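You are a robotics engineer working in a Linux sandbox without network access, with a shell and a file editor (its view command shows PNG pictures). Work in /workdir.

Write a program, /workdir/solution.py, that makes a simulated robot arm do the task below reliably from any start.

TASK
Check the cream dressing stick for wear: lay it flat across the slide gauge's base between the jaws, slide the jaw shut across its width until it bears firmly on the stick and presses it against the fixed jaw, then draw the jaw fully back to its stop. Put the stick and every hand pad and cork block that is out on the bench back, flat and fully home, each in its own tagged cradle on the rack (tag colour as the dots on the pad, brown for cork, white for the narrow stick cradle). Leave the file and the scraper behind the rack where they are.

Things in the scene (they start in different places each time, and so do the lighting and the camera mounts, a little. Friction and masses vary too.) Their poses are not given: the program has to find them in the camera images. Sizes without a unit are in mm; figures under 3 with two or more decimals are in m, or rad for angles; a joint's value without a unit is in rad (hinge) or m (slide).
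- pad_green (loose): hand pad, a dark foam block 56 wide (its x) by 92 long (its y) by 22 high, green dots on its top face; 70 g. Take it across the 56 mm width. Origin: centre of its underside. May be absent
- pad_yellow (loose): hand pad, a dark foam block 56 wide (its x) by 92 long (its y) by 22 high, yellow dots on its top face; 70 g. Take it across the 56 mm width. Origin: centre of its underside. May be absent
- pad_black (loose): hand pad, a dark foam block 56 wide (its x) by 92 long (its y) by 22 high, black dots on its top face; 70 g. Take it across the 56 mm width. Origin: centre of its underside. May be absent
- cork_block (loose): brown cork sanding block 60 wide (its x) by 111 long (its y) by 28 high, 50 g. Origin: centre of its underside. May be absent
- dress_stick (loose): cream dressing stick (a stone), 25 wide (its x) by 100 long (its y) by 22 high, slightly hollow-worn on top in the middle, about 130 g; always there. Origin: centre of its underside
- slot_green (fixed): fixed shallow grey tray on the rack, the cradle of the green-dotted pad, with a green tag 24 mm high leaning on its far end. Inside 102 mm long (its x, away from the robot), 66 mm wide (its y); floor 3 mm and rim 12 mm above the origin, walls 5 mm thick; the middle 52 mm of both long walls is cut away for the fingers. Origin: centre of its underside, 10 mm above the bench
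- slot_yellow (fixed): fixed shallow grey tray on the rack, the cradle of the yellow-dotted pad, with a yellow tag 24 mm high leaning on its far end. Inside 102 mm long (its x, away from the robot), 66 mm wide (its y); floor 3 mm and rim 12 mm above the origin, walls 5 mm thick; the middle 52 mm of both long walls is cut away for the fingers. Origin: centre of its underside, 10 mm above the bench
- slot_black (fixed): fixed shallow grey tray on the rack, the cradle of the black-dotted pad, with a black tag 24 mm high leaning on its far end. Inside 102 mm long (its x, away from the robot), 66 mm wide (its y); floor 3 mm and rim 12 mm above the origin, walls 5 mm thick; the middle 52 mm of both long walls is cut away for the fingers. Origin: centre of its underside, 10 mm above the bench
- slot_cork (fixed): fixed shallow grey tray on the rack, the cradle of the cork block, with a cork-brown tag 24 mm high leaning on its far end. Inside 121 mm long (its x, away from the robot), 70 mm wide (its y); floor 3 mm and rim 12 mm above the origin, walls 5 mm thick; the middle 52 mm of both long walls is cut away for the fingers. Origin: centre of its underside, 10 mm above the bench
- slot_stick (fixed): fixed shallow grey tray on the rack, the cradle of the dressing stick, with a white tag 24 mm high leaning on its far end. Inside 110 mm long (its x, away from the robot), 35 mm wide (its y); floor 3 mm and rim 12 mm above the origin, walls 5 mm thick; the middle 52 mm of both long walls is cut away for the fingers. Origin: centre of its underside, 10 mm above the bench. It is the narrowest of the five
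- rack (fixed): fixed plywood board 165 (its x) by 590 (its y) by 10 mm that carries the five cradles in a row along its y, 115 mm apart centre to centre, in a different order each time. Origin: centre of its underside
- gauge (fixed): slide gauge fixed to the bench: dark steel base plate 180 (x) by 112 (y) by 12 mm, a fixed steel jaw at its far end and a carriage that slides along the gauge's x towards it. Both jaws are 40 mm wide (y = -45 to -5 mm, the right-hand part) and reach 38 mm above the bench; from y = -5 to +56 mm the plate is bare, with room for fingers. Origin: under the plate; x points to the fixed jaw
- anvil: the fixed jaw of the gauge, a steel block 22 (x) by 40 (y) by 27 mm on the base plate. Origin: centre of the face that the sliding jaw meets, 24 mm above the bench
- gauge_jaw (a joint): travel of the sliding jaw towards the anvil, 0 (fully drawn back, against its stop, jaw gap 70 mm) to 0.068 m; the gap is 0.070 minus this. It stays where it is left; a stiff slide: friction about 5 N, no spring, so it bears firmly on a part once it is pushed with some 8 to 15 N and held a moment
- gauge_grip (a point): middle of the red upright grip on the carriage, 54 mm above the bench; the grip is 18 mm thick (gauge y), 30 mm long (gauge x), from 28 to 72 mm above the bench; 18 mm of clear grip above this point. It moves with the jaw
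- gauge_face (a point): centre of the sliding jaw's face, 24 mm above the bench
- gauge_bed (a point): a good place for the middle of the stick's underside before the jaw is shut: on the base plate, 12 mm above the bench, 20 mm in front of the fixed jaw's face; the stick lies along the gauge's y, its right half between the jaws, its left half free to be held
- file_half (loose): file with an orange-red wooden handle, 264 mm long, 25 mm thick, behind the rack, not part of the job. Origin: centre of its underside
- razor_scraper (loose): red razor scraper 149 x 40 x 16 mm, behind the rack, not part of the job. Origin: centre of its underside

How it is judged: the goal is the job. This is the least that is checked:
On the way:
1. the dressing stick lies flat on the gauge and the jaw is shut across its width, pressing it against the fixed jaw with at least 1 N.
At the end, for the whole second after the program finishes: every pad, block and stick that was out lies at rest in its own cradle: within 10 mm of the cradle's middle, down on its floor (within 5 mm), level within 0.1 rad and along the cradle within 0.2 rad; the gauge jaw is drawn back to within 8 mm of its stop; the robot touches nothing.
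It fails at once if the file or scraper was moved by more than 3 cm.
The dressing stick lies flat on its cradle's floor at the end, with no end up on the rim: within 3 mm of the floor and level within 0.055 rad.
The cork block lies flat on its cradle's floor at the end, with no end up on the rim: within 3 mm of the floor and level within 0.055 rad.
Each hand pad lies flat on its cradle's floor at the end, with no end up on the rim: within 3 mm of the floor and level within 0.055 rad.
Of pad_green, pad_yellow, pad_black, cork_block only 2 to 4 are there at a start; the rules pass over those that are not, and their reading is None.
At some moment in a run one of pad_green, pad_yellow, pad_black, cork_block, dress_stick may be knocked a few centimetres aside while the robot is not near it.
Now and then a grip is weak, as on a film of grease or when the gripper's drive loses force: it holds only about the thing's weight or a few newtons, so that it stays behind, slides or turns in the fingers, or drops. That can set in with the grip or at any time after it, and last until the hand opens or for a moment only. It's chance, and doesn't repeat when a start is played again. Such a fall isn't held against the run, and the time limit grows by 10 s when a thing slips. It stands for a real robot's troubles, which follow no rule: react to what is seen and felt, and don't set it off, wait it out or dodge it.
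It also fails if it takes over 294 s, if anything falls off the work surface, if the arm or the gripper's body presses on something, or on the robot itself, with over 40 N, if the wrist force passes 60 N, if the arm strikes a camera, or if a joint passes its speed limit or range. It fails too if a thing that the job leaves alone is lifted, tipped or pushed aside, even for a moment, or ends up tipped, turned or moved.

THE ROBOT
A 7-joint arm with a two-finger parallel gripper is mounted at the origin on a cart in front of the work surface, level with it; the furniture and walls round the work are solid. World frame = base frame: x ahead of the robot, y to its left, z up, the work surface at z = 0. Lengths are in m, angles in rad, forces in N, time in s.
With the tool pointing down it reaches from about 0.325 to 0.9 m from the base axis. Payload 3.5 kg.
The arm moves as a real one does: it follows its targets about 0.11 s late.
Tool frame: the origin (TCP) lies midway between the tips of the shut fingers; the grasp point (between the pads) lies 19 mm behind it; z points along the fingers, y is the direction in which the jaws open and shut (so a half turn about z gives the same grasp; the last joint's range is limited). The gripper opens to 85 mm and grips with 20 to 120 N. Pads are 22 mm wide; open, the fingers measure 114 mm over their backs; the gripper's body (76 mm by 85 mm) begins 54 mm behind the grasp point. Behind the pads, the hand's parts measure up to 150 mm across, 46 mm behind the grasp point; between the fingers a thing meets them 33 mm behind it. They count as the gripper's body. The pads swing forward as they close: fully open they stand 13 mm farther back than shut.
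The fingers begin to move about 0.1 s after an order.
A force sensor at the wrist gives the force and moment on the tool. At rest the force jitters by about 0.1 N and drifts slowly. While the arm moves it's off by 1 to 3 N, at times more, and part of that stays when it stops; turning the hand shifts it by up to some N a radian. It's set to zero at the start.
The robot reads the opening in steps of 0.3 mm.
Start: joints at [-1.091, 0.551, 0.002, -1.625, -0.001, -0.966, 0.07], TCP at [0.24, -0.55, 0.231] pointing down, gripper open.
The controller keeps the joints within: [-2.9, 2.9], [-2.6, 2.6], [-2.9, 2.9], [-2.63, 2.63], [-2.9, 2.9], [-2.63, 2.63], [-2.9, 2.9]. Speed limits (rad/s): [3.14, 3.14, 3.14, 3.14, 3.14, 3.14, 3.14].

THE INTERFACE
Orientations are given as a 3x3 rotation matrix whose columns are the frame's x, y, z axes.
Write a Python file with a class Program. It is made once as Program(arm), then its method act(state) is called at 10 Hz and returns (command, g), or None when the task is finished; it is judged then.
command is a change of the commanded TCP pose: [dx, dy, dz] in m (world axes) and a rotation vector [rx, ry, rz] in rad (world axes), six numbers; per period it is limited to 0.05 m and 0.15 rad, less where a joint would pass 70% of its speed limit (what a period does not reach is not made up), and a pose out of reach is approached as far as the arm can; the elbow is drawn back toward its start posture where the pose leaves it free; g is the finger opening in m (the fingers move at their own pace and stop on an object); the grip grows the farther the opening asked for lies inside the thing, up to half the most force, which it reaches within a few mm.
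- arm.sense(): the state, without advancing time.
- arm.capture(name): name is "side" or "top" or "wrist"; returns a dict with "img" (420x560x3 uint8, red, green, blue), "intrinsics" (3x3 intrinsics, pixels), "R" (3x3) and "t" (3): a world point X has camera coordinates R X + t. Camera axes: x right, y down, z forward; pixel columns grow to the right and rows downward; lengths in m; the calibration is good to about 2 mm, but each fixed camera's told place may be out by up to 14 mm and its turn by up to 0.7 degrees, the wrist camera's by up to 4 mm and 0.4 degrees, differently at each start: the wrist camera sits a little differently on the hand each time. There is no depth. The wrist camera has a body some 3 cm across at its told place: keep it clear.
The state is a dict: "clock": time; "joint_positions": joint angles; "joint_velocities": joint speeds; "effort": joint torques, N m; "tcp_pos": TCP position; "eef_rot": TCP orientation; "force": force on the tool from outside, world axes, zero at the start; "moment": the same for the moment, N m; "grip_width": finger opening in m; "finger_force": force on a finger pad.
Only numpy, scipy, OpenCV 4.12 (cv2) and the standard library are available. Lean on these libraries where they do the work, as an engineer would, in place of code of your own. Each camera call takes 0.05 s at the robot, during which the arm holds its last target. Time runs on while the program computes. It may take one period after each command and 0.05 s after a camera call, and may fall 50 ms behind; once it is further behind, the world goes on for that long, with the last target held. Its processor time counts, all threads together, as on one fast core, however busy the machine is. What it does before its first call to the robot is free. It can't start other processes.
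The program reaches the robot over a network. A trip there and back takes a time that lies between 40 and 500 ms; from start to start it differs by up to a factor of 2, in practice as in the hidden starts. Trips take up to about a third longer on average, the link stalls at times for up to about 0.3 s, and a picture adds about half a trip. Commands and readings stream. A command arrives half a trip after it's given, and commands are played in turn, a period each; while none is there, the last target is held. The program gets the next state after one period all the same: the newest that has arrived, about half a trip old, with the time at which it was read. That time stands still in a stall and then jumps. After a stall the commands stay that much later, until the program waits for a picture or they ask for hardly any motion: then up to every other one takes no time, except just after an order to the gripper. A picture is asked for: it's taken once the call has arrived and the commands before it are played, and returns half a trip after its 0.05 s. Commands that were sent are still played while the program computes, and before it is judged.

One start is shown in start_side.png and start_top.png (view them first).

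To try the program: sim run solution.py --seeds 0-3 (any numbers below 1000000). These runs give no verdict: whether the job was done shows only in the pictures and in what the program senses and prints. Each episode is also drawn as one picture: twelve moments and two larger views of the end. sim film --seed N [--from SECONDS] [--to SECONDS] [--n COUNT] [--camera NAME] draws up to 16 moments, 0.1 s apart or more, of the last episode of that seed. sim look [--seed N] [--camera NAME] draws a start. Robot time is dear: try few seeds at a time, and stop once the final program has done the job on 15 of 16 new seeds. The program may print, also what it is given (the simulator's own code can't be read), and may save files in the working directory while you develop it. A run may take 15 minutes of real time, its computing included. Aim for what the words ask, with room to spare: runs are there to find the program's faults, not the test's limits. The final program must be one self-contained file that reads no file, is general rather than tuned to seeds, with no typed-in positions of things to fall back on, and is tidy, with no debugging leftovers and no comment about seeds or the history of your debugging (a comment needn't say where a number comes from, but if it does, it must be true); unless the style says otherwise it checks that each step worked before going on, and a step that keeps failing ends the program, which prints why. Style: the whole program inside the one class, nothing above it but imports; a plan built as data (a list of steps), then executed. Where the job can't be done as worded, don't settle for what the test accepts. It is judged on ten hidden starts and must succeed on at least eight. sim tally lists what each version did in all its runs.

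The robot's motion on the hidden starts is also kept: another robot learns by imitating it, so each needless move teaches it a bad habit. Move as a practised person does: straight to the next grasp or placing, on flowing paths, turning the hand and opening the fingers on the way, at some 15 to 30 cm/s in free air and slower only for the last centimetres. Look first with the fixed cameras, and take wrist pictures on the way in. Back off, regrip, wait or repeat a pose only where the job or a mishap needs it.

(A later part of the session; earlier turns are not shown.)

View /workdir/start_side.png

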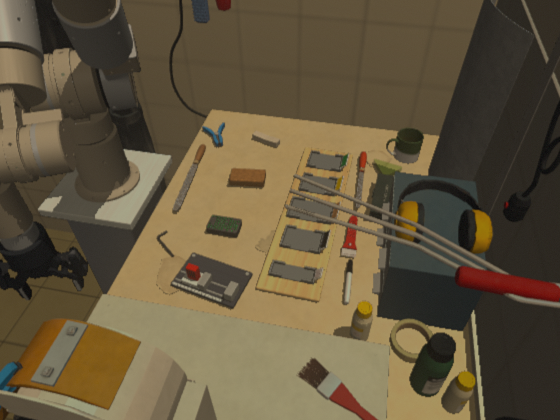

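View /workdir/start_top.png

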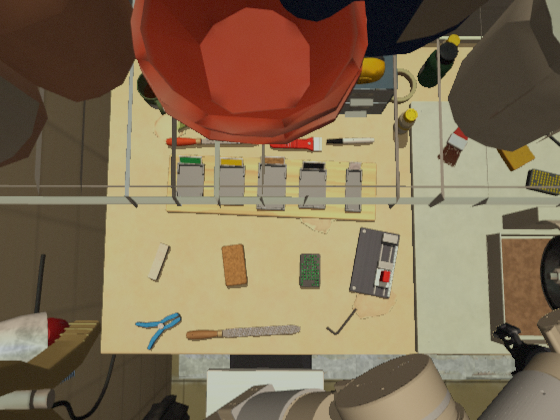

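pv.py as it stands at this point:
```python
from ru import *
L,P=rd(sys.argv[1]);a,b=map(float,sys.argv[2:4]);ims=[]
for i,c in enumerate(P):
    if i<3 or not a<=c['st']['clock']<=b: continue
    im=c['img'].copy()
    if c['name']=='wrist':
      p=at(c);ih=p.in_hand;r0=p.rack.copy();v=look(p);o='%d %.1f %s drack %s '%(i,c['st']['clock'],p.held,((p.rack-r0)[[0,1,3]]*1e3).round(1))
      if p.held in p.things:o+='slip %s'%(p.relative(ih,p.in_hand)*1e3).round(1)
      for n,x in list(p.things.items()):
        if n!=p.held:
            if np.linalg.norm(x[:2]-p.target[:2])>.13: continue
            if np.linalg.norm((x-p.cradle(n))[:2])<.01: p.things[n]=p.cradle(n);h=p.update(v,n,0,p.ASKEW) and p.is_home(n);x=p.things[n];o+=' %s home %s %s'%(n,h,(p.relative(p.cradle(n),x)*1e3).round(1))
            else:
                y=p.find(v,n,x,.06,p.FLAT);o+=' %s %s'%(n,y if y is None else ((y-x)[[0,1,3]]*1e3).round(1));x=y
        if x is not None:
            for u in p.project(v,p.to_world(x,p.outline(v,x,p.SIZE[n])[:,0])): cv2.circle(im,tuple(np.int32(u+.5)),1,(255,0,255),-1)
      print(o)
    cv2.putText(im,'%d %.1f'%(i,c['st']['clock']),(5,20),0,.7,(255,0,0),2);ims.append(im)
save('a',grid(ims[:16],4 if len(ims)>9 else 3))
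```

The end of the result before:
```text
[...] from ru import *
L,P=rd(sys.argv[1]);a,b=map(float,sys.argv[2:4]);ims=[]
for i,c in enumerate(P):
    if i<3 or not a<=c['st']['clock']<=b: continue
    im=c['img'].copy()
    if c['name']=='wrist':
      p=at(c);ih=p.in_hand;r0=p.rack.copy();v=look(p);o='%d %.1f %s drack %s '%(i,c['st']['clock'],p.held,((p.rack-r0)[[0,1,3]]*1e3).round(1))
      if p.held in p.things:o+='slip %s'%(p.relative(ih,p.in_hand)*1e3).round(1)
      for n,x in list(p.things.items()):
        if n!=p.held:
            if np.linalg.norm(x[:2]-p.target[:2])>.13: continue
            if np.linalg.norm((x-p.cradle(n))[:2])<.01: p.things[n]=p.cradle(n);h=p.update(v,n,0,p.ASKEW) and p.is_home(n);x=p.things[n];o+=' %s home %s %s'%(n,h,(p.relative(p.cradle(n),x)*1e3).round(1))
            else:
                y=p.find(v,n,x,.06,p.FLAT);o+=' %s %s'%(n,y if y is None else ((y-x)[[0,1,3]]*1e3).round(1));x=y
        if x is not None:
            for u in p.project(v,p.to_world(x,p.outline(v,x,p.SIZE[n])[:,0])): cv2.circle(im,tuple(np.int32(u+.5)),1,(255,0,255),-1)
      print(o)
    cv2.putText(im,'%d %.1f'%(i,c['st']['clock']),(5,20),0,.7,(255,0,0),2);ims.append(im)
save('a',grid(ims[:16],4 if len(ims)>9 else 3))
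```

```bash
cd /workdir && wc -l p_*.py; sed -n '/def draw_clear/,/def learn/p' solution.py; cat st.py fin.py lg.py ed.py
```

```bash
cd /workdir && cat out.txt | cut -c1-200; cat sweep.py
```

```text
   72 p_head.py
  605 p_plan.py
  437 p_vis.py
 1114 total
    def draw_clear(self, name, place, offsets):
        """Draw a thing to the right with two fingertips, from under the wall tools or off a neighbour.

        The tips go behind its left side or, where there is no room for them, press on its top.
        """
        _, width, height = self.SIZE[name]
        start = self.facing(self.things[name], 0)
        for bite in (0.014, 0.011, 0.008, 0.0):
            behind = self.hook(name, start, 0.006, bite)
            if self.lift_needed([behind], (self.HOOK_OPENING,), name) < 0.001:
                break
        gap = 0.0 if bite else -width / 2
        first = self.hook(name, start, gap, bite)
        if self.rehearse([first]) < -0.02:
            raise self.Mishap("it lies too near the wall")
        for y in np.arange(min(start[1] - 0.03, 0.22), start[1] - 0.28, -0.02):
            end = self.pose(start[0], y, start[2], np.clip(-0.15, start[3] - 0.6, start[3] + 0.6) if bite else start[3])
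            last = self.hook(name, end, gap, bite, end[3] if bite else None)
            away = last + self.pose(y=0.004, z=0.008)
            if self.plan_grasp(name, end, place, offsets[:1], 0.02, 0.3, [first, last, away])[0] is not None:
                break
        else:
            raise self.Mishap("there is no room to draw it clear")
        if bite:
            yield from self.move(self.above(behind, height + 0.03), self.NEAR, behind, self.NEAR,
                                 first, self.SLOW, last, self.NEAR, away, self.SLOW)
        else:
            yield from self.move(self.above(first, height + 0.02), self.NEAR, first + self.pose(z=0.003), self.SLOW)
            yield from self.move(first - self.pose(z=0.006), 0.005, touch=2.0)
            yield from self.move(self.above(last, self.target[2]), self.SLOW)
        self.things[name] = end

    def hook(self, name, pose, gap, bite=0.014, yaw=None):
        """The hand leaning over a thing from the right, its fingertips a gap behind the left side."""
        _, width, height = self.SIZE[name]
        pose = self.facing(pose, 0)
        yaw = max(pose[3], 0.05) if yaw is None else yaw
        side = (width / 2 + 0.033 * abs(np.sin(pose[3] - yaw))) / max(np.cos(pose[3] - yaw), 0.8)
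        tip = self.pose(0, side + gap + bite * np.tan(self.HOOK_LEAN), height - bite, -np.pi / 2, self.HOOK_LEAN)
        tip = self.compose(self.pose(*pose[:3], yaw), tip)
        return self.compose(tip, self.pose(-0.011, 0, -self.tip_setback(self.HOOK_OPENING)))

    def plan_grasp(self, name, pose, place, offsets, margin, least_lean=0.0, via=()):
        """The most upright grasp that suits both the thing and its place, and the opening for it.

        Nones if the thing has to be drawn clear first.
        """
        width = self.SIZE[name][1]
        pose = self.facing(pose, -0.6)
        can_draw = pose[2] < 0.004 and pose[1] > self.gauge[1] + 0.15
        best = None, None, -np.inf

        def grasp_at(offset, lean):
            hand = self.compose(pose, self.pose(offset - 0.008 * lean, pitch=lean))
            tip = 0.011 * np.sin(abs(hand[4])) - self.tip_setback(width) * np.cos(hand[4])
            return self.pose(*hand[:2], hand[2] + 0.003 + tip, hand[3], min(hand[4], self.LEANS[-1]))

        for lean in [lean for lean in self.LEANS if lean >= least_lean]:
            grasp = grasp_at(offsets[0], lean)
            end = self.hand_for(place, self.squared(grasp, pose))
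            stops = [self.approach(grasp), grasp, self.above(grasp, self.CARRY), self.above(end, self.CARRY),
                     end, self.above(end, self.CARRY), self.above(end, self.HOVER)]
            room = self.rehearse(stops, via) - margin
            if room < (0.0 if can_draw else -0.025):
                continue
            for offset, play in product(offsets, (0.02, 0.012, 0.006)):
                grasp = grasp_at(offset, lean)
                end = self.hand_for(place, self.squared(grasp, pose))
                lift = max(0.0, self.lift_needed([grasp, end], (width, width + play), name))
                grasp[2] += lift
                merit = 0.3 * play - lift - 0.2 * abs(offset - offsets[0]) - 0.01 * lean + min(room, 0.0)
                if merit > best[2] and self.purchase(name, pose, grasp) > 0.006:
                    best = grasp, width + play, merit
                if lift < 0.001:
                    break
            if best[0] is not None and room >= 0:
                break
        if best[0] is None and not can_draw and not via:
            raise self.Mishap("there is no room to grasp it")
        return best[:2]

    def squared(self, hand, pose):
        """A thing's pose in the hand, once the fingers have centred it and squared it up."""
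        return self.relative(hand, np.r_[pose[:3], hand[3], self.facing(pose, hand[3])[4], 0]) * [1, 0, 1, 0, 1, 0]

    def purchase(self, name, pose, grasp):
        """How far the fingertips reach down a thing's sides."""
        tips = self.to_world(self.relative(pose, grasp), self.hand_points(self.SIZE[name][1]))
        return self.SIZE[name][2] - tips[:, 2].min()

    def approach(self, grasp):
        """Where the hand looks at a thing from: above the grasp and part of the way up its lean."""
        back = self.matrix(grasp)[:3, 2]
        return self.above(grasp + np.r_[0.05 * back, 0, 0, 0], max(self.HOVER, grasp[2] + 0.06))

    def hand_for(self, pose, in_hand):
        return self.pose_of(self.matrix(pose) @ np.linalg.inv(self.matrix(in_hand))) * [1, 1, 1, 1, 1, 0]

    @staticmethod
    def above(pose, z):
        return np.r_[pose[:2], z, pose[3:]]

    # ------------------------------------------------------------------ looking on the way

    def look(self):
        """Take a wrist picture, and correct the held thing, the rack and the gauge by it."""
        yield from self.wait(1)
        view = self.view("wrist")
        self.state = self.arm.sense()
        if self.hurried or np.linalg.norm((view.hand - self.target)[:3]) > 0.008:
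            yield from self.wait(4)
            self.target, self.hurried = self.hand(), False
        self.free_force = np.array(self.state["force"])
        if self.held in self.things:
            self.fit_held(view)
        fixtures = SimpleNamespace(**{**vars(view), "free": view.free.copy()})
        for name, pose in self.things.items():
            self.hide(fixtures, pose, self.corners(self.SIZE[name], 0.002))
        for name, fit in (("rack", self.fit_rack), ("gauge", self.fit_gauge)):
            known = name in self.measured
            pose, seen, agree = fit(fixtures, getattr(self, name), (0.0005, 0.0005, 0, 0.001, 0, 0) if known
                                    else (0.01, 0.01, 0, 0.01, 0, 0), (16, 8, 3) if known else (45, 20, 8, 3))
            if agree.sum() > max(28, 0.6 * seen.sum()):
                self.learn(name, pose)
        travel = self.fit_travel(view, self.gauge) if "gauge" in self.measured else None
        if travel is not None:
            self.travel = travel
        return view

    def learn(self, fixture, pose):
from ru import *
import arm as A
for s in sys.argv[1:]:
    L,P=rd(s);C=np.array([A.clear(l[0]['joint_positions']) for l in L]);T=np.array([l[0]['clock'] for l in L]);F=np.array([l[0]['force'] for l in L]);g=np.array([l[3]=='grip' for l in L])
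    X=np.array([l[0]['tcp_pos'] for l in L]);n=np.linalg.norm(F,axis=1)*~np.convolve(g,np.ones(9),'same').astype(bool)
    ff=np.array([l[0]['finger_force'] if l[3] else 60 for l in L])
    print(s,'clear',(C.min(0)*1e3).round(),T[C[:,1].argmin()],'jaw F %.1f %.1f stroke %.1f'%(F[g,0].min(),F[g,0].max(),1e3*np.linalg.norm(np.ptp(X[g,:2],axis=0))) if g.any() else '','maxF %.1f @%.1f'%(n.max(),T[n.argmax()]),'weak',T[ff<30][::3].round(1))
from ru import *
ims=[]
for s in sys.argv[1:]:
    L,P=rd(s);c=P[-1];p=at(c);r0=p.rack.copy();p.measured.discard('rack');v=look(p);o=''
    for n in p.things:
        x=p.find(v,n,p.cradle(n),0,p.FLAT);o+=' %s%s'%(n[0],x if x is None else (p.relative(p.cradle(n),x)[[0,1,3]]*1e3).round(1))
    print(s,((p.rack-r0)[[0,1,3]]*1e3).round(1),o)
    T=v.T@p.matrix(p.rack);im=ortho(dict(c,R=T[:3,:3],t=T[:3,3]),-.09,.09,-.3,.3,.025,.00065);cv2.putText(im,s,(5,20),0,.7,(255,0,0),2);ims.append(im)
save('a',grid(ims,2))
from ru import *
L,P=rd(sys.argv[1]);a,b=map(float,sys.argv[2:4])
for st,t,g,h in L[::int(sys.argv[4]) if len(sys.argv)>4 else 1]:
    if a<=st['clock']<=b: print('%.2f'%st['clock'],(t[:3]*1e3).round(1),t[3:5].round(2),((st['tcp_pos']-t[:3])*1e3).round(1),st['force'].round(1),'%.0f %.1f %.0f'%(g*1e3,st['grip_width']*1e3,st['finger_force']),h)
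def sub(f,*pairs):
    s=open(f).read()
    for a,b in zip(pairs[::2],pairs[1::2]):
        assert s.count(a)==1,(s.count(a),a)
        s=s.replace(a,b)
    open(f,'w').write(s)
def rep(f,a,b,t):
    s=open(f).read();i=s.index(a);j=s.index(b,i);open(f,'w').write(s[:i]+t+s[j:])
```

```text
seed 9: stopped at 55.03 s: the force at the wrist passed 60 N (55.03 s, 2.17 s of it while the program computed)
  peaks (forces smoothed over 0.04 s; joint_speed as a share of its limit): {'wrist_N': 62.35, 'joint_speed': 0.43}
  printed:
    /workdir/runs/66461bb9a6a74.pkl
    4.3 s, stow black: it is not in sight
    6.7 s, stow black: it is not in sight
    9.1 s, stow black: it is not in sight
    11.4 s, stow black: it is not in sight
      inject black 15.7 [0.58 0.04 0.06]
    16.2 s, stow black: it slipped from the fingers
      inject green 37.7 [ 0.66 -0.12  0.06]
    38.3 s, stow green: it slipped from the fingers
    55.0 s, lay_in_gauge: the hand struck something
seed 10: ran (83.12 s, 2.29 s of it while the program computed)
  peaks (forces smoothed over 0.04 s; joint_speed as a share of its limit): {'wrist_N': 37.85, 'joint_speed': 0.4}
  printed:
    /workdir/runs/66461bb8a9835.pkl
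      inject stick 6.5 [ 0.46 -0.27  0.06]
    7.0 s, lay_in_gauge: it slipped from the fingers
      inject stick 10.2 [ 0.48 -0.3   0.06]
    10.9 s, lay_in_gauge: it slipped from the fingers
    11.0 s, lay_in_gauge: the hand struck something
    The jaw bears on the stick at a gap of about 26 mm.
      inject black 31.9 [ 0.66 -0.13  0.03]
      inject yellow 38.6 [ 0.55 -0.09  0.06]
    39.1 s, stow yellow: it slipped from the fingers
      inject cork 70.7 [0.63 0.21 0.06]
    71.2 s, stow cork: it slipped from the fingers
    Done: the stick is gauged and everything is in its cradle.
seed 11: stopped at 7.94 s: the force at the wrist passed 60 N (7.94 s, 0.28 s of it while the program computed)
  peaks (forces smoothed over 0.04 s; joint_speed as a share of its limit): {'wrist_N': 61.46, 'joint_speed': 0.2}
  printed:
    /workdir/runs/66461bb94c9eb.pkl
      inject green 7.3 [0.66 0.11 0.04]
seed 12: ran (22.28 s, 1.59 s of it while the program computed)
  peaks (forces smoothed over 0.04 s; joint_speed as a share of its limit): {'wrist_N': 8.87, 'joint_speed': 0.23}
  printed:
    /workdir/runs/66461bb8d08fa.pkl
      inject green 6.8 [0.59 0.14 0.06]
    7.3 s, stow green: it slipped from the fingers
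    9.4 s, stow green: it is not in sight
    12.3 s, stow green: it is not in sight
    15.2 s, stow green: it is not in sight
    18.0 s, stow green: it is not in sight
    20.9 s, stow green: it is not in sight
    Giving up: stow green failed 6 times
seed 9 drawn, picture: /workdir/pics/film_39_9.png
seed 10 drawn, picture: /workdir/pics/film_39_10.png
seed 11 drawn, picture: /workdir/pics/film_39_11.png
seed 12 drawn, picture: /workdir/pics/film_39_12.png
4 run
from ru import *
import time, arm as A, io, contextlib
from multiprocessing import Pool
class F(Program):
    def view(s,n): pass
    def overview(s): pass
    def look(s):
        yield from s.wait(1)
    def update(s,v,n,*a): s.measured.add(n);return True
    def settle(s,*a): pass
    def draw_clear(s,*a):
        s.draws+=1;yield from super().draw_clear(*a)
    def execute(s,*a):
        s.step=a;yield from super().execute(*a)
def f(i):
    r=np.random.default_rng(i);U=r.uniform;p=F(None);N=list(p.SIZE);p.draws=0
    p.rack=p.pose(U(.645,.67),U(-.02,.02),0,U(-.06,.06));p.gauge=p.pose(U(.43,.455),U(-.325,-.295),0,U(-.2,.2));p.travel=U(.015,.035);p.order=list(r.permutation(N))
    pres=list(r.permutation(N[:4]))[:r.integers(2,5)]+['stick']
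    for n,k in zip(pres,r.permutation(5)): p.things[str(n)]=p.pose(U(.39,.46),-.12+.105*k+U(-.008,.008),0,U(-1,1)*(.3 if n=='stick' else .18))
    if i%2: a=U(0,6.3);n=max(p.things,key=lambda n:p.things[n][1]);p.things[n]+=p.pose(.035*np.cos(a),.035*abs(np.sin(a)),0,U(-.3,.3))
    q=A.Q0;x,R=np.array(p.START),A.fk(q)[1];R=A.rot(np.arctan2(R[1,0],R[0,0]));g=.085;C=[];V=[];S=[];t=0;out=io.StringIO();ys={n[0]:v[[0,1,3]].round(2) for n,v in p.things.items() if v[1]>.15}
    with contextlib.redirect_stdout(out):
      while 1:
        w=g+.0066 if any(abs(g+.008-k)<1e-6 for k in (.025,.03,.056,.06)) else g;Fo=np.zeros(3)
        if p.held=='grip':
            tr=p.relative(p.grip_pose(0),p.target)[0];Fo=-p.matrix(p.gauge)[:3,0]*4000*(tr-np.clip(tr,0,.045))
        t0=time.process_time();c=p.act(dict(clock=t,joint_positions=q,joint_velocities=0*q,tcp_pos=x,eef_rot=R,force=Fo,grip_width=w,finger_force=0));t+=.1;p.cpu=max(getattr(p,"cpu",0),time.process_time()-t0)
        if c is None: break
        x=x+c[0][:3];R=A.ex(c[0][3:])@R;g=c[1];q1=A.step(q,x,R,A.K,it=2);V.append(abs(q1-q).max()*10);q=q1;C.append(A.clear(q));S.append((p.step,p.held,p.target[:5].round(2)))
        assert np.linalg.norm(c[0][3:])<.15
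    C=np.array(C);return i,t,p.draws,max(V),S[np.argmax(V)],C.min(0),S[C[:,1].argmin()],[l for l in out.getvalue().split('\n') if ' s,' in l][:1],ys,p.cpu
if __name__=='__main__':
  R=Pool(4).map(f,range(int(sys.argv[1])))
  print("cpu",np.percentile([r[9] for r in R],[50,100]),"time",np.mean([r[1] for r in R]),'draws',np.mean([r[2] for r in R[::2]]),'clear',np.min([r[5] for r in R],0),'mallet<0',np.mean([r[5][1]<0 for r in R]))
  for r in sorted(R,key=lambda r:-r[3])[:6]:print('speed',r[0],r[3].round(2),r[4])
  for r in sorted(R,key=lambda r:r[5][1])[:12]:print('clear',r[0],r[5],r[6])
  for r in R:
    if r[7]:print(r[0],r[7],r[8])
```

```bash
cd /workdir && export OMP_NUM_THREADS=1; python3 lg.py 11 3.5 8; echo; python3 lg.py 10 9.5 11.5; echo; python3 lg.py 9 52 56; python3 lg.py 12 6 7.6
```

```bash
cd /workdir && export OMP_NUM_THREADS=1; sim film --seed 9 --from 53.5 --to 55.1 --n 4 --camera top; python3 pv.py 9 48 56
```

View /workdir/pics/a.png

```text
3.58 [ 395.6 -130.2   21.9] [-0.03  0.15] [ 0.3  0.4 33. ] [1.5 0.  0.8] 76 76.1 0 None
3.68 [ 395.6 -130.2   11.7] [-0.03  0.15] [-0.1  0.5 29.7] [1.1 0.9 0.5] 76 76.1 0 None
3.78 [ 395.6 -130.2    4.7] [-0.03  0.15] [-0.2  0.4 23.8] [ 1.7  0.5 -0.1] 76 76.1 0 None
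3.88 [ 395.6 -130.2    1.5] [-0.03  0.15] [-0.3  0.4 15.5] [ 1.8  0.9 -0.4] 76 76.1 0 None
3.98 [ 395.6 -130.2    0.3] [-0.03  0.15] [-0.3  0.4  8. ] [ 1.7  0.7 -0.1] 76 76.1 0 None
4.08 [ 395.6 -130.2    0.2] [-0.03  0.15] [-0.3  0.3  3. ] [ 1.4  0.  -0.3] 76 76.1 0 None
4.18 [ 395.6 -130.2    0.2] [-0.03  0.15] [0.1 0.2 1.2] [ 1.3  0.4 -0.2] 56 76.1 0 None
4.28 [ 395.6 -130.2    0.2] [-0.03  0.15] [0.5 0.1 0.8] [ 1.5  0.4 -0.1] 56 76.1 0 None
4.38 [ 395.6 -130.2    0.2] [-0.03  0.15] [0.8 0.  0.9] [1.5 0.2 0.1] 48 71.3 0 None
4.48 [ 395.6 -130.2    0.2] [-0.03  0.15] [0.8 0.1 0.7] [ 1.5  0.4 -0. ] 48 57.2 0 None
4.58 [ 395.6 -130.2    0.2] [-0.03  0.15] [ 1.7 -0.1  1.1] [ 5.  -0.4  0.5] 48 55.0 64 None
4.68 [ 395.6 -130.2    2.5] [-0.03  0.15] [ 1.2 -0.  -1.2] [ 2.2  1.8 11.3] 48 55.0 65 green
4.78 [ 395.6 -130.2    9. ] [-0.03  0.15] [ 1.3 -0.  -7.9] [2.1 1.3 6.8] 48 55.0 65 green
4.88 [ 395.6 -130.2   19.7] [-0.03  0.15] [  0.2   0.2 -18.4] [ 1.7  0.4 -0.9] 48 56.2 13 green
4.98 [ 395.6 -130.2   32.7] [-0.03  0.15] [ -0.9   0.4 -27.9] [ 1.4 -0.1 -1.3] 48 56.2 13 green
5.08 [ 396.9 -129.    44.8] [-0.03  0.15] [ -1.9  -0.9 -31.4] [ 0.6 -0.1 -1.4] 48 56.2 13 green
5.18 [ 404.  -122.3   52.9] [-0.03  0.15] [ -8.4  -7.8 -27.1] [ 1.2  0.8 -0.8] 48 56.2 13 green
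5.28 [ 417.1 -109.9   56.9] [-0.03  0.15] [-20.4 -19.9 -17.8] [ 1.5 -0.  -0.6] 48 56.2 13 green
5.38 [435.5 -92.7  57.3] [-0.03  0.15] [-34.9 -33.9  -7.5] [ 0.7 -0.2 -0. ] 48 56.2 13 green
5.48 [454.4 -74.8  57.3] [-0.03  0.15] [-44.  -42.7  -1.3] [ 1.5  0.  -0.5] 48 56.2 13 green
5.58 [473.3 -57.   57.3] [-0.03  0.15] [-47.6 -46.5   1. ] [ 1.  -0.5  0.1] 48 56.2 13 green
5.68 [492.2 -39.2  57.3] [-0.03  0.15] [-48.  -46.2   0.9] [ 1.2 -0.2 -1.4] 48 56.2 13 green
5.78 [511.2 -21.4  57.3] [-0.04  0.15] [-48.4 -45.9   0.5] [ 0.7 -0.5 -1. ] 48 56.2 13 green
5.88 [530.1  -3.5  57.3] [-0.04  0.15] [-48.6 -45.8   0.3] [ 1.9 -0.4 -0.7] 48 56.2 13 green
5.98 [549.   14.3  57.3] [-0.04  0.15] [-48.8 -45.6   0.1] [ 0.9 -0.  -0.9] 48 56.2 13 green
6.08 [567.9  32.1  57.3] [-0.04  0.15] [-49.1 -45.4  -0.1] [ 0.7  0.7 -0.3] 48 56.2 13 green
6.18 [586.9  50.   57.3] [-0.04  0.15] [-49.5 -45.1  -0.3] [ 0.9  0.3 -0.6] 48 56.2 13 green
6.28 [605.8  67.8  57.3] [-0.05  0.15] [-49.7 -45.1  -0.5] [ 1.5  0.1 -1. ] 48 56.2 13 green
6.38 [624.7  85.6  57.3] [-0.05  0.15] [-49.9 -45.1  -0.7] [ 1.1 -0.3 -1.2] 48 56.2 13 green
6.48 [641.1 101.   57.3] [-0.05  0.15] [-47.6 -42.7  -0.9] [ 0.6  0.8 -1.3] 48 56.2 13 green
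6.58 [651.4 110.7  57.3] [-0.05  0.15] [-39.2 -34.5  -1.2] [ 1.3  0.8 -0.5] 48 56.2 13 green
6.68 [655.6 114.7  57.3] [-0.05  0.15] [-25.7 -21.2  -1.7] [ 1.6  0.8 -0.7] 48 56.2 13 green
6.78 [655.7 114.8  57.3] [-0.05  0.15] [-12.3  -7.8  -2.5] [ 2.   1.1 -1. ] 48 56.2 13 green
6.88 [655.7 114.8  57.3] [-0.05  0.15] [-4.9 -0.4 -3. ] [ 1.9  0.8 -0.4] 48 56.2 13 green
6.98 [656.1 114.7  55.8] [-0.05  0.15] [-2.4  0.9 -0.4] [ 1.8  0.5 -0.6] 48 56.2 13 green
7.22 [656.7 114.5  51.3] [-0.05  0.15] [-1.6  0.5  6. ] [ 1.2  0.4 -0.7] 48 56.2 13 green
7.33 [657.3 114.4  44. ] [-0.06  0.15] [-1.8  0.4 13.4] [ 1.1  0.4 -0.7] 48 56.2 13 green
7.42 [657.7 114.3  35.5] [-0.06  0.15] [-0.8  0.5 20. ] [ 1.2  0.2 -0.1] 48 56.2 13 green
7.53 [657.7 114.3  28.3] [-0.06  0.15] [-0.2  0.2 21.1] [1.3 0.4 0.2] 48 60.7 0 green
7.62 [657.7 114.3  22.6] [-0.06  0.15] [ 0.   0.1 18.1] [1.  0.3 0.3] 48 64.0 0 green
7.72 [657.7 114.3  18.6] [-0.06  0.15] [ 0.3  0.1 13.6] [ 1.6  0.1 -0.4] 48 59.2 0 green
7.83 [657.7 114.3  30.5] [-0.06  0.15] [ 1.3 -1.7  0. ] [-1.8 -7.3 29.6] 48 48.2 14 green

9.55 [ 461.4 -265.1   48.5] [-1.3  -0.05] [ -1.5   2.8 -25.4] [-0.1  0.2 -2.1] 17 23.6 60 stick
9.65 [ 464.9 -272.8   55.9] [-1.35 -0.04] [ -5.4  10.8 -23.8] [-0.4  0.8 -2. ] 17 23.6 60 stick
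9.75 [ 469.7 -283.2   59.2] [-1.42 -0.02] [ -9.   19.6 -14.8] [-0.1 -0.1 -1.2] 17 23.6 60 stick
9.85 [ 473.8 -292.1   59.5] [-1.48 -0.01] [-9.2 23.7 -4.8] [-0.2  0.8 -0.7] 17 23.6 60 stick
9.95 [ 475.3 -295.4   59.6] [-1.5 -0. ] [-6.1 17.5  0.7] [-0.1  0.5 -1.3] 17 23.6 60 stick
10.05 [ 475.3 -295.5   59.6] [-1.5 -0. ] [-2.1  6.4  2.5] [-0.2  0.  -1.7] 17 23.6 60 stick
10.15 [ 475.3 -295.5   59.6] [-1.5 -0. ] [-0.9 -0.1  1.7] [ 0.1 -0.6 -1.2] 17 23.6 60 stick
10.25 [ 475.4 -295.5   58. ] [-1.5 -0. ] [-0.6  0.3  2.1] [-0.1 -0.1 -1.5] 17 23.6 60 stick
10.47 [ 475.5 -295.5   53.5] [-1.5 -0. ] [0.1 0.9 6.4] [ 0.1  0.3 -1.2] 17 23.6 60 stick
10.56 [ 475.6 -295.6   46.1] [-1.5 -0. ] [ 0.1  0.8 13.3] [0.  0.2 0.1] 17 29.4 0 stick
10.67 [ 475.6 -295.6   37.4] [-1.5 -0. ] [ 0.8  0.  19.4] [ 0.1 -0.1  0.4] 17 32.9 0 stick
10.77 [ 475.6 -295.6   30.1] [-1.5 -0. ] [ 0.6  0.1 20. ] [ 0.  -0.3  0.8] 17 25.9 0 stick
10.87 [ 475.6 -295.6   32.4] [-1.5 -0. ] [0.2 0.2 8.8] [-0.5  0.2 -0. ] 17 17.1 0 None
10.97 [ 475.5 -295.5   32.8] [-1.5 -0. ] [-0.2  0.2  0.7] [ 0.1 10.3 56.3] 17 17.1 30 None
11.07 [ 475.4 -295.4   33.1] [-1.5  0. ] [-0.   0.2  0.5] [-2.9  7.7 34.3] 17 17.1 17 None
11.17 [ 475.3 -295.3   33.4] [-1.5  0. ] [0.1 0.1 0.3] [-1.4  4.4 18.5] 17 17.1 9 None
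11.27 [ 475.3 -295.3   33.5] [-1.5  0. ] [0.  0.1 0.3] [-1.1  3.6 16.3] 17 17.1 8 None
11.37 [ 475.3 -295.3   33.5] [-1.5  0. ] [0.1 0.1 0.3] [-0.7  2.8 13.1] 33 17.1 7 None
11.47 [ 475.3 -295.3   33.5] [-1.5  0. ] [0.  0.1 0.3] [-0.4  2.5 12. ] 33 17.1 6 None

52.02 [435.9  76.9 184.7] [-0.38  0.17] [ 17.  -32.1  25. ] [-0.3  1.  -0.4] 50 51.5 0 None
52.12 [429.   90.3 174.6] [-0.49  0.22] [ 17.8 -33.   25.5] [0.6 0.7 0.1] 50 49.9 0 None
52.22 [422.2 103.7 164.5] [-0.6   0.27] [ 18.  -33.   24.8] [-0.6  1.2  0.1] 50 49.9 0 None
52.32 [415.3 117.1 154.5] [-0.71  0.32] [ 18.3 -34.2  25.3] [0.4 0.5 0.5] 50 49.9 0 None
52.42 [408.4 130.5 144.4] [-0.82  0.37] [ 18.5 -34.5  25.3] [-0.1  0.7 -0.4] 50 49.9 0 None
52.52 [401.5 143.9 134.3] [-0.93  0.42] [ 19.1 -34.3  25.3] [ 0.1  0.4 -1. ] 50 49.9 0 None
52.62 [394.6 157.3 124.2] [-1.04  0.47] [ 18.9 -34.3  25.3] [-0.1  0.4 -1.1] 50 49.9 0 None
52.72 [387.8 170.7 114.1] [-1.15  0.51] [ 19.  -34.3  25.2] [-0.  -0.9 -0.1] 50 49.9 0 None
52.82 [380.9 184.1 104. ] [-1.26  0.56] [ 19.2 -34.3  25.2] [ 0.7  0.6 -0.6] 50 49.9 0 None
52.92 [374.  197.5  94. ] [-1.37  0.61] [ 19.3 -34.2  25.2] [-0.8  0.  -0.4] 50 49.9 0 None
53.02 [368.6 208.   86.1] [-1.45  0.65] [ 18.  -31.1  23. ] [ 0.4 -1.3 -1.8] 50 49.9 0 None
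53.12 [365.5 214.2  81.4] [-1.51  0.67] [ 14.7 -23.7  17.7] [ 0.2  0.3 -0.4] 50 49.9 0 None
53.22 [364.5 216.   80. ] [-1.52  0.68] [  9. -14.  10.] [-0.9 -0.2 -1.9] 50 49.9 0 None
53.32 [364.5 216.   80. ] [-1.52  0.68] [ 4.1 -6.3  3.2] [-0.1 -0.3 -2.1] 50 49.9 0 None
53.42 [364.3 218.1  78.9] [-1.52  0.68] [ 1.9 -4.7  0.4] [-0.6 -0.7 -1.7] 50 49.9 0 None
54.07 [363.8 223.7  75.8] [-1.52  0.68] [ 1.1 -7.7  4.4] [-0.4 -0.7 -1. ] 50 49.9 0 None
54.17 [362.9 233.1  70.7] [-1.52  0.68] [  2.2 -15.9   9.5] [-0.4 -0.9 -0.6] 50 49.9 0 None
54.27 [361.8 244.5  64.5] [-1.52  0.68] [  3.2 -23.4  13.6] [-0.5 -1.2 -1.3] 50 49.9 0 None
54.37 [360.7 255.3  58. ] [-1.52  0.68] [  3.4 -26.5  15.8] [-0.3 -1.  -1.1] 50 49.9 0 None
54.47 [360.  262.9  49.5] [-1.52  0.68] [  2.8 -23.5  18.5] [-0.1 -1.4 -0.7] 50 49.9 0 None
54.57 [359.6 266.8  38.8] [-1.52  0.68] [  1.8 -16.1  22.8] [-0.4 -0.3 -1.2] 50 49.9 0 None
54.67 [359.6 267.2  26.6] [-1.52  0.68] [ 0.1 -7.1 27.6] [-0.2  0.1 -0.8] 50 49.9 0 None
54.77 [359.6 265.7  17.7] [-1.52  0.68] [-0.5  0.1 27.1] [-0.8 -0.4 -1.2] 50 49.9 0 None
54.87 [359.9 261.1  13. ] [-1.53  0.68] [-1.2  7.8 20.5] [-0.4 -0.3 -1. ] 50 49.9 0 None
54.97 [359.5 263.3  15.9] [-1.52  0.68] [-1.1  6.6  8.8] [ -1.2 -21.   46.7] 50 49.9 25 None
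6.07 [496.  -12.3  60.3] [0.04 0.4 ] [-32.7 -51.9   0.3] [ 0.2 -0.2 -0.2] 48 55.0 64 green
6.17 [510.    9.7  60.3] [0.03 0.4 ] [-33.1 -51.8   0. ] [ 0.  -0.5 -0.1] 48 55.0 64 green
6.27 [523.9  31.6  60.3] [0.02 0.4 ] [-33.3 -51.7  -0.1] [-0.3  0.2 -0.3] 48 55.0 64 green
6.36 [537.9  53.6  60.3] [0.02 0.4 ] [-34.6 -53.5  -0.2] [ 1.  -0.8 -0.9] 48 55.0 64 green
6.47 [551.9  75.5  60.3] [0.01 0.4 ] [-33.7 -51.6  -0.3] [ 0.9 -0.5 -0.7] 48 55.0 64 green
6.57 [565.8  97.4  60.3] [0.01 0.4 ] [-34.  -51.6  -0.5] [-0.4 -0.7 -1.2] 48 55.0 64 green
6.67 [579.8 119.4  60.3] [-0.   0.4] [-34.2 -51.6  -0.6] [ 0.2 -1.3 -0.3] 48 55.0 64 green
6.77 [593.7 141.3  60.3] [-0.01  0.4 ] [-34.4 -51.7  -0.8] [ 0.7 -0.6  0.2] 48 55.0 64 green
6.87 [607.7 163.3  60.3] [-0.01  0.4 ] [-34.6 -51.7  -0.9] [ 0.  -0.5 -0.1] 48 55.0 64 green
6.97 [621.6 185.2  60.3] [-0.02  0.4 ] [-35.  -51.4  -1.1] [1.4 0.5 0.5] 48 62.0 0 green
7.07 [635.6 207.1  60.3] [-0.03  0.4 ] [-35.3 -51.1  -1.2] [ 1.3 -0.3 -0.1] 48 64.0 0 green
7.17 [647.9 226.6  60.3] [-0.03  0.4 ] [-33.8 -48.7  -1.3] [-0.7 -0.8 -0.1] 48 57.0 0 green
7.27 [647.8 224.9  62.1] [-0.03  0.4 ] [-19.9 -25.1  -3.5] [-0.6 -0.7  0.3] 76 47.9 0 None
7.37 [646.9 216.2  66.3] [-0.03  0.38] [-6.3  4.4 -8.4] [ 1.6 -0.1  0.9] 76 47.9 0 None
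7.46 [645.3 201.1  72.5] [-0.02  0.35] [ -1.6  29.3 -16.6] [ 0.6  1.8 -0.2] 76 54.0 0 None
7.57 [643.8 186.4  77.4] [-0.02  0.32] [ -0.2  35.7 -17. ] [ 0.9  0.1 -0. ] 76 69.5 0 None
```

```text
picture: /workdir/pics/part_2_9.png
22 50.0 None drack [0. 0. 0.]  stick None
23 51.4 None drack [ 0.7 -1.9 -1. ]  stick None
24 53.4 None drack [0. 0. 0.]  cork None stick [-2.3 -1.3 -6. ]
```

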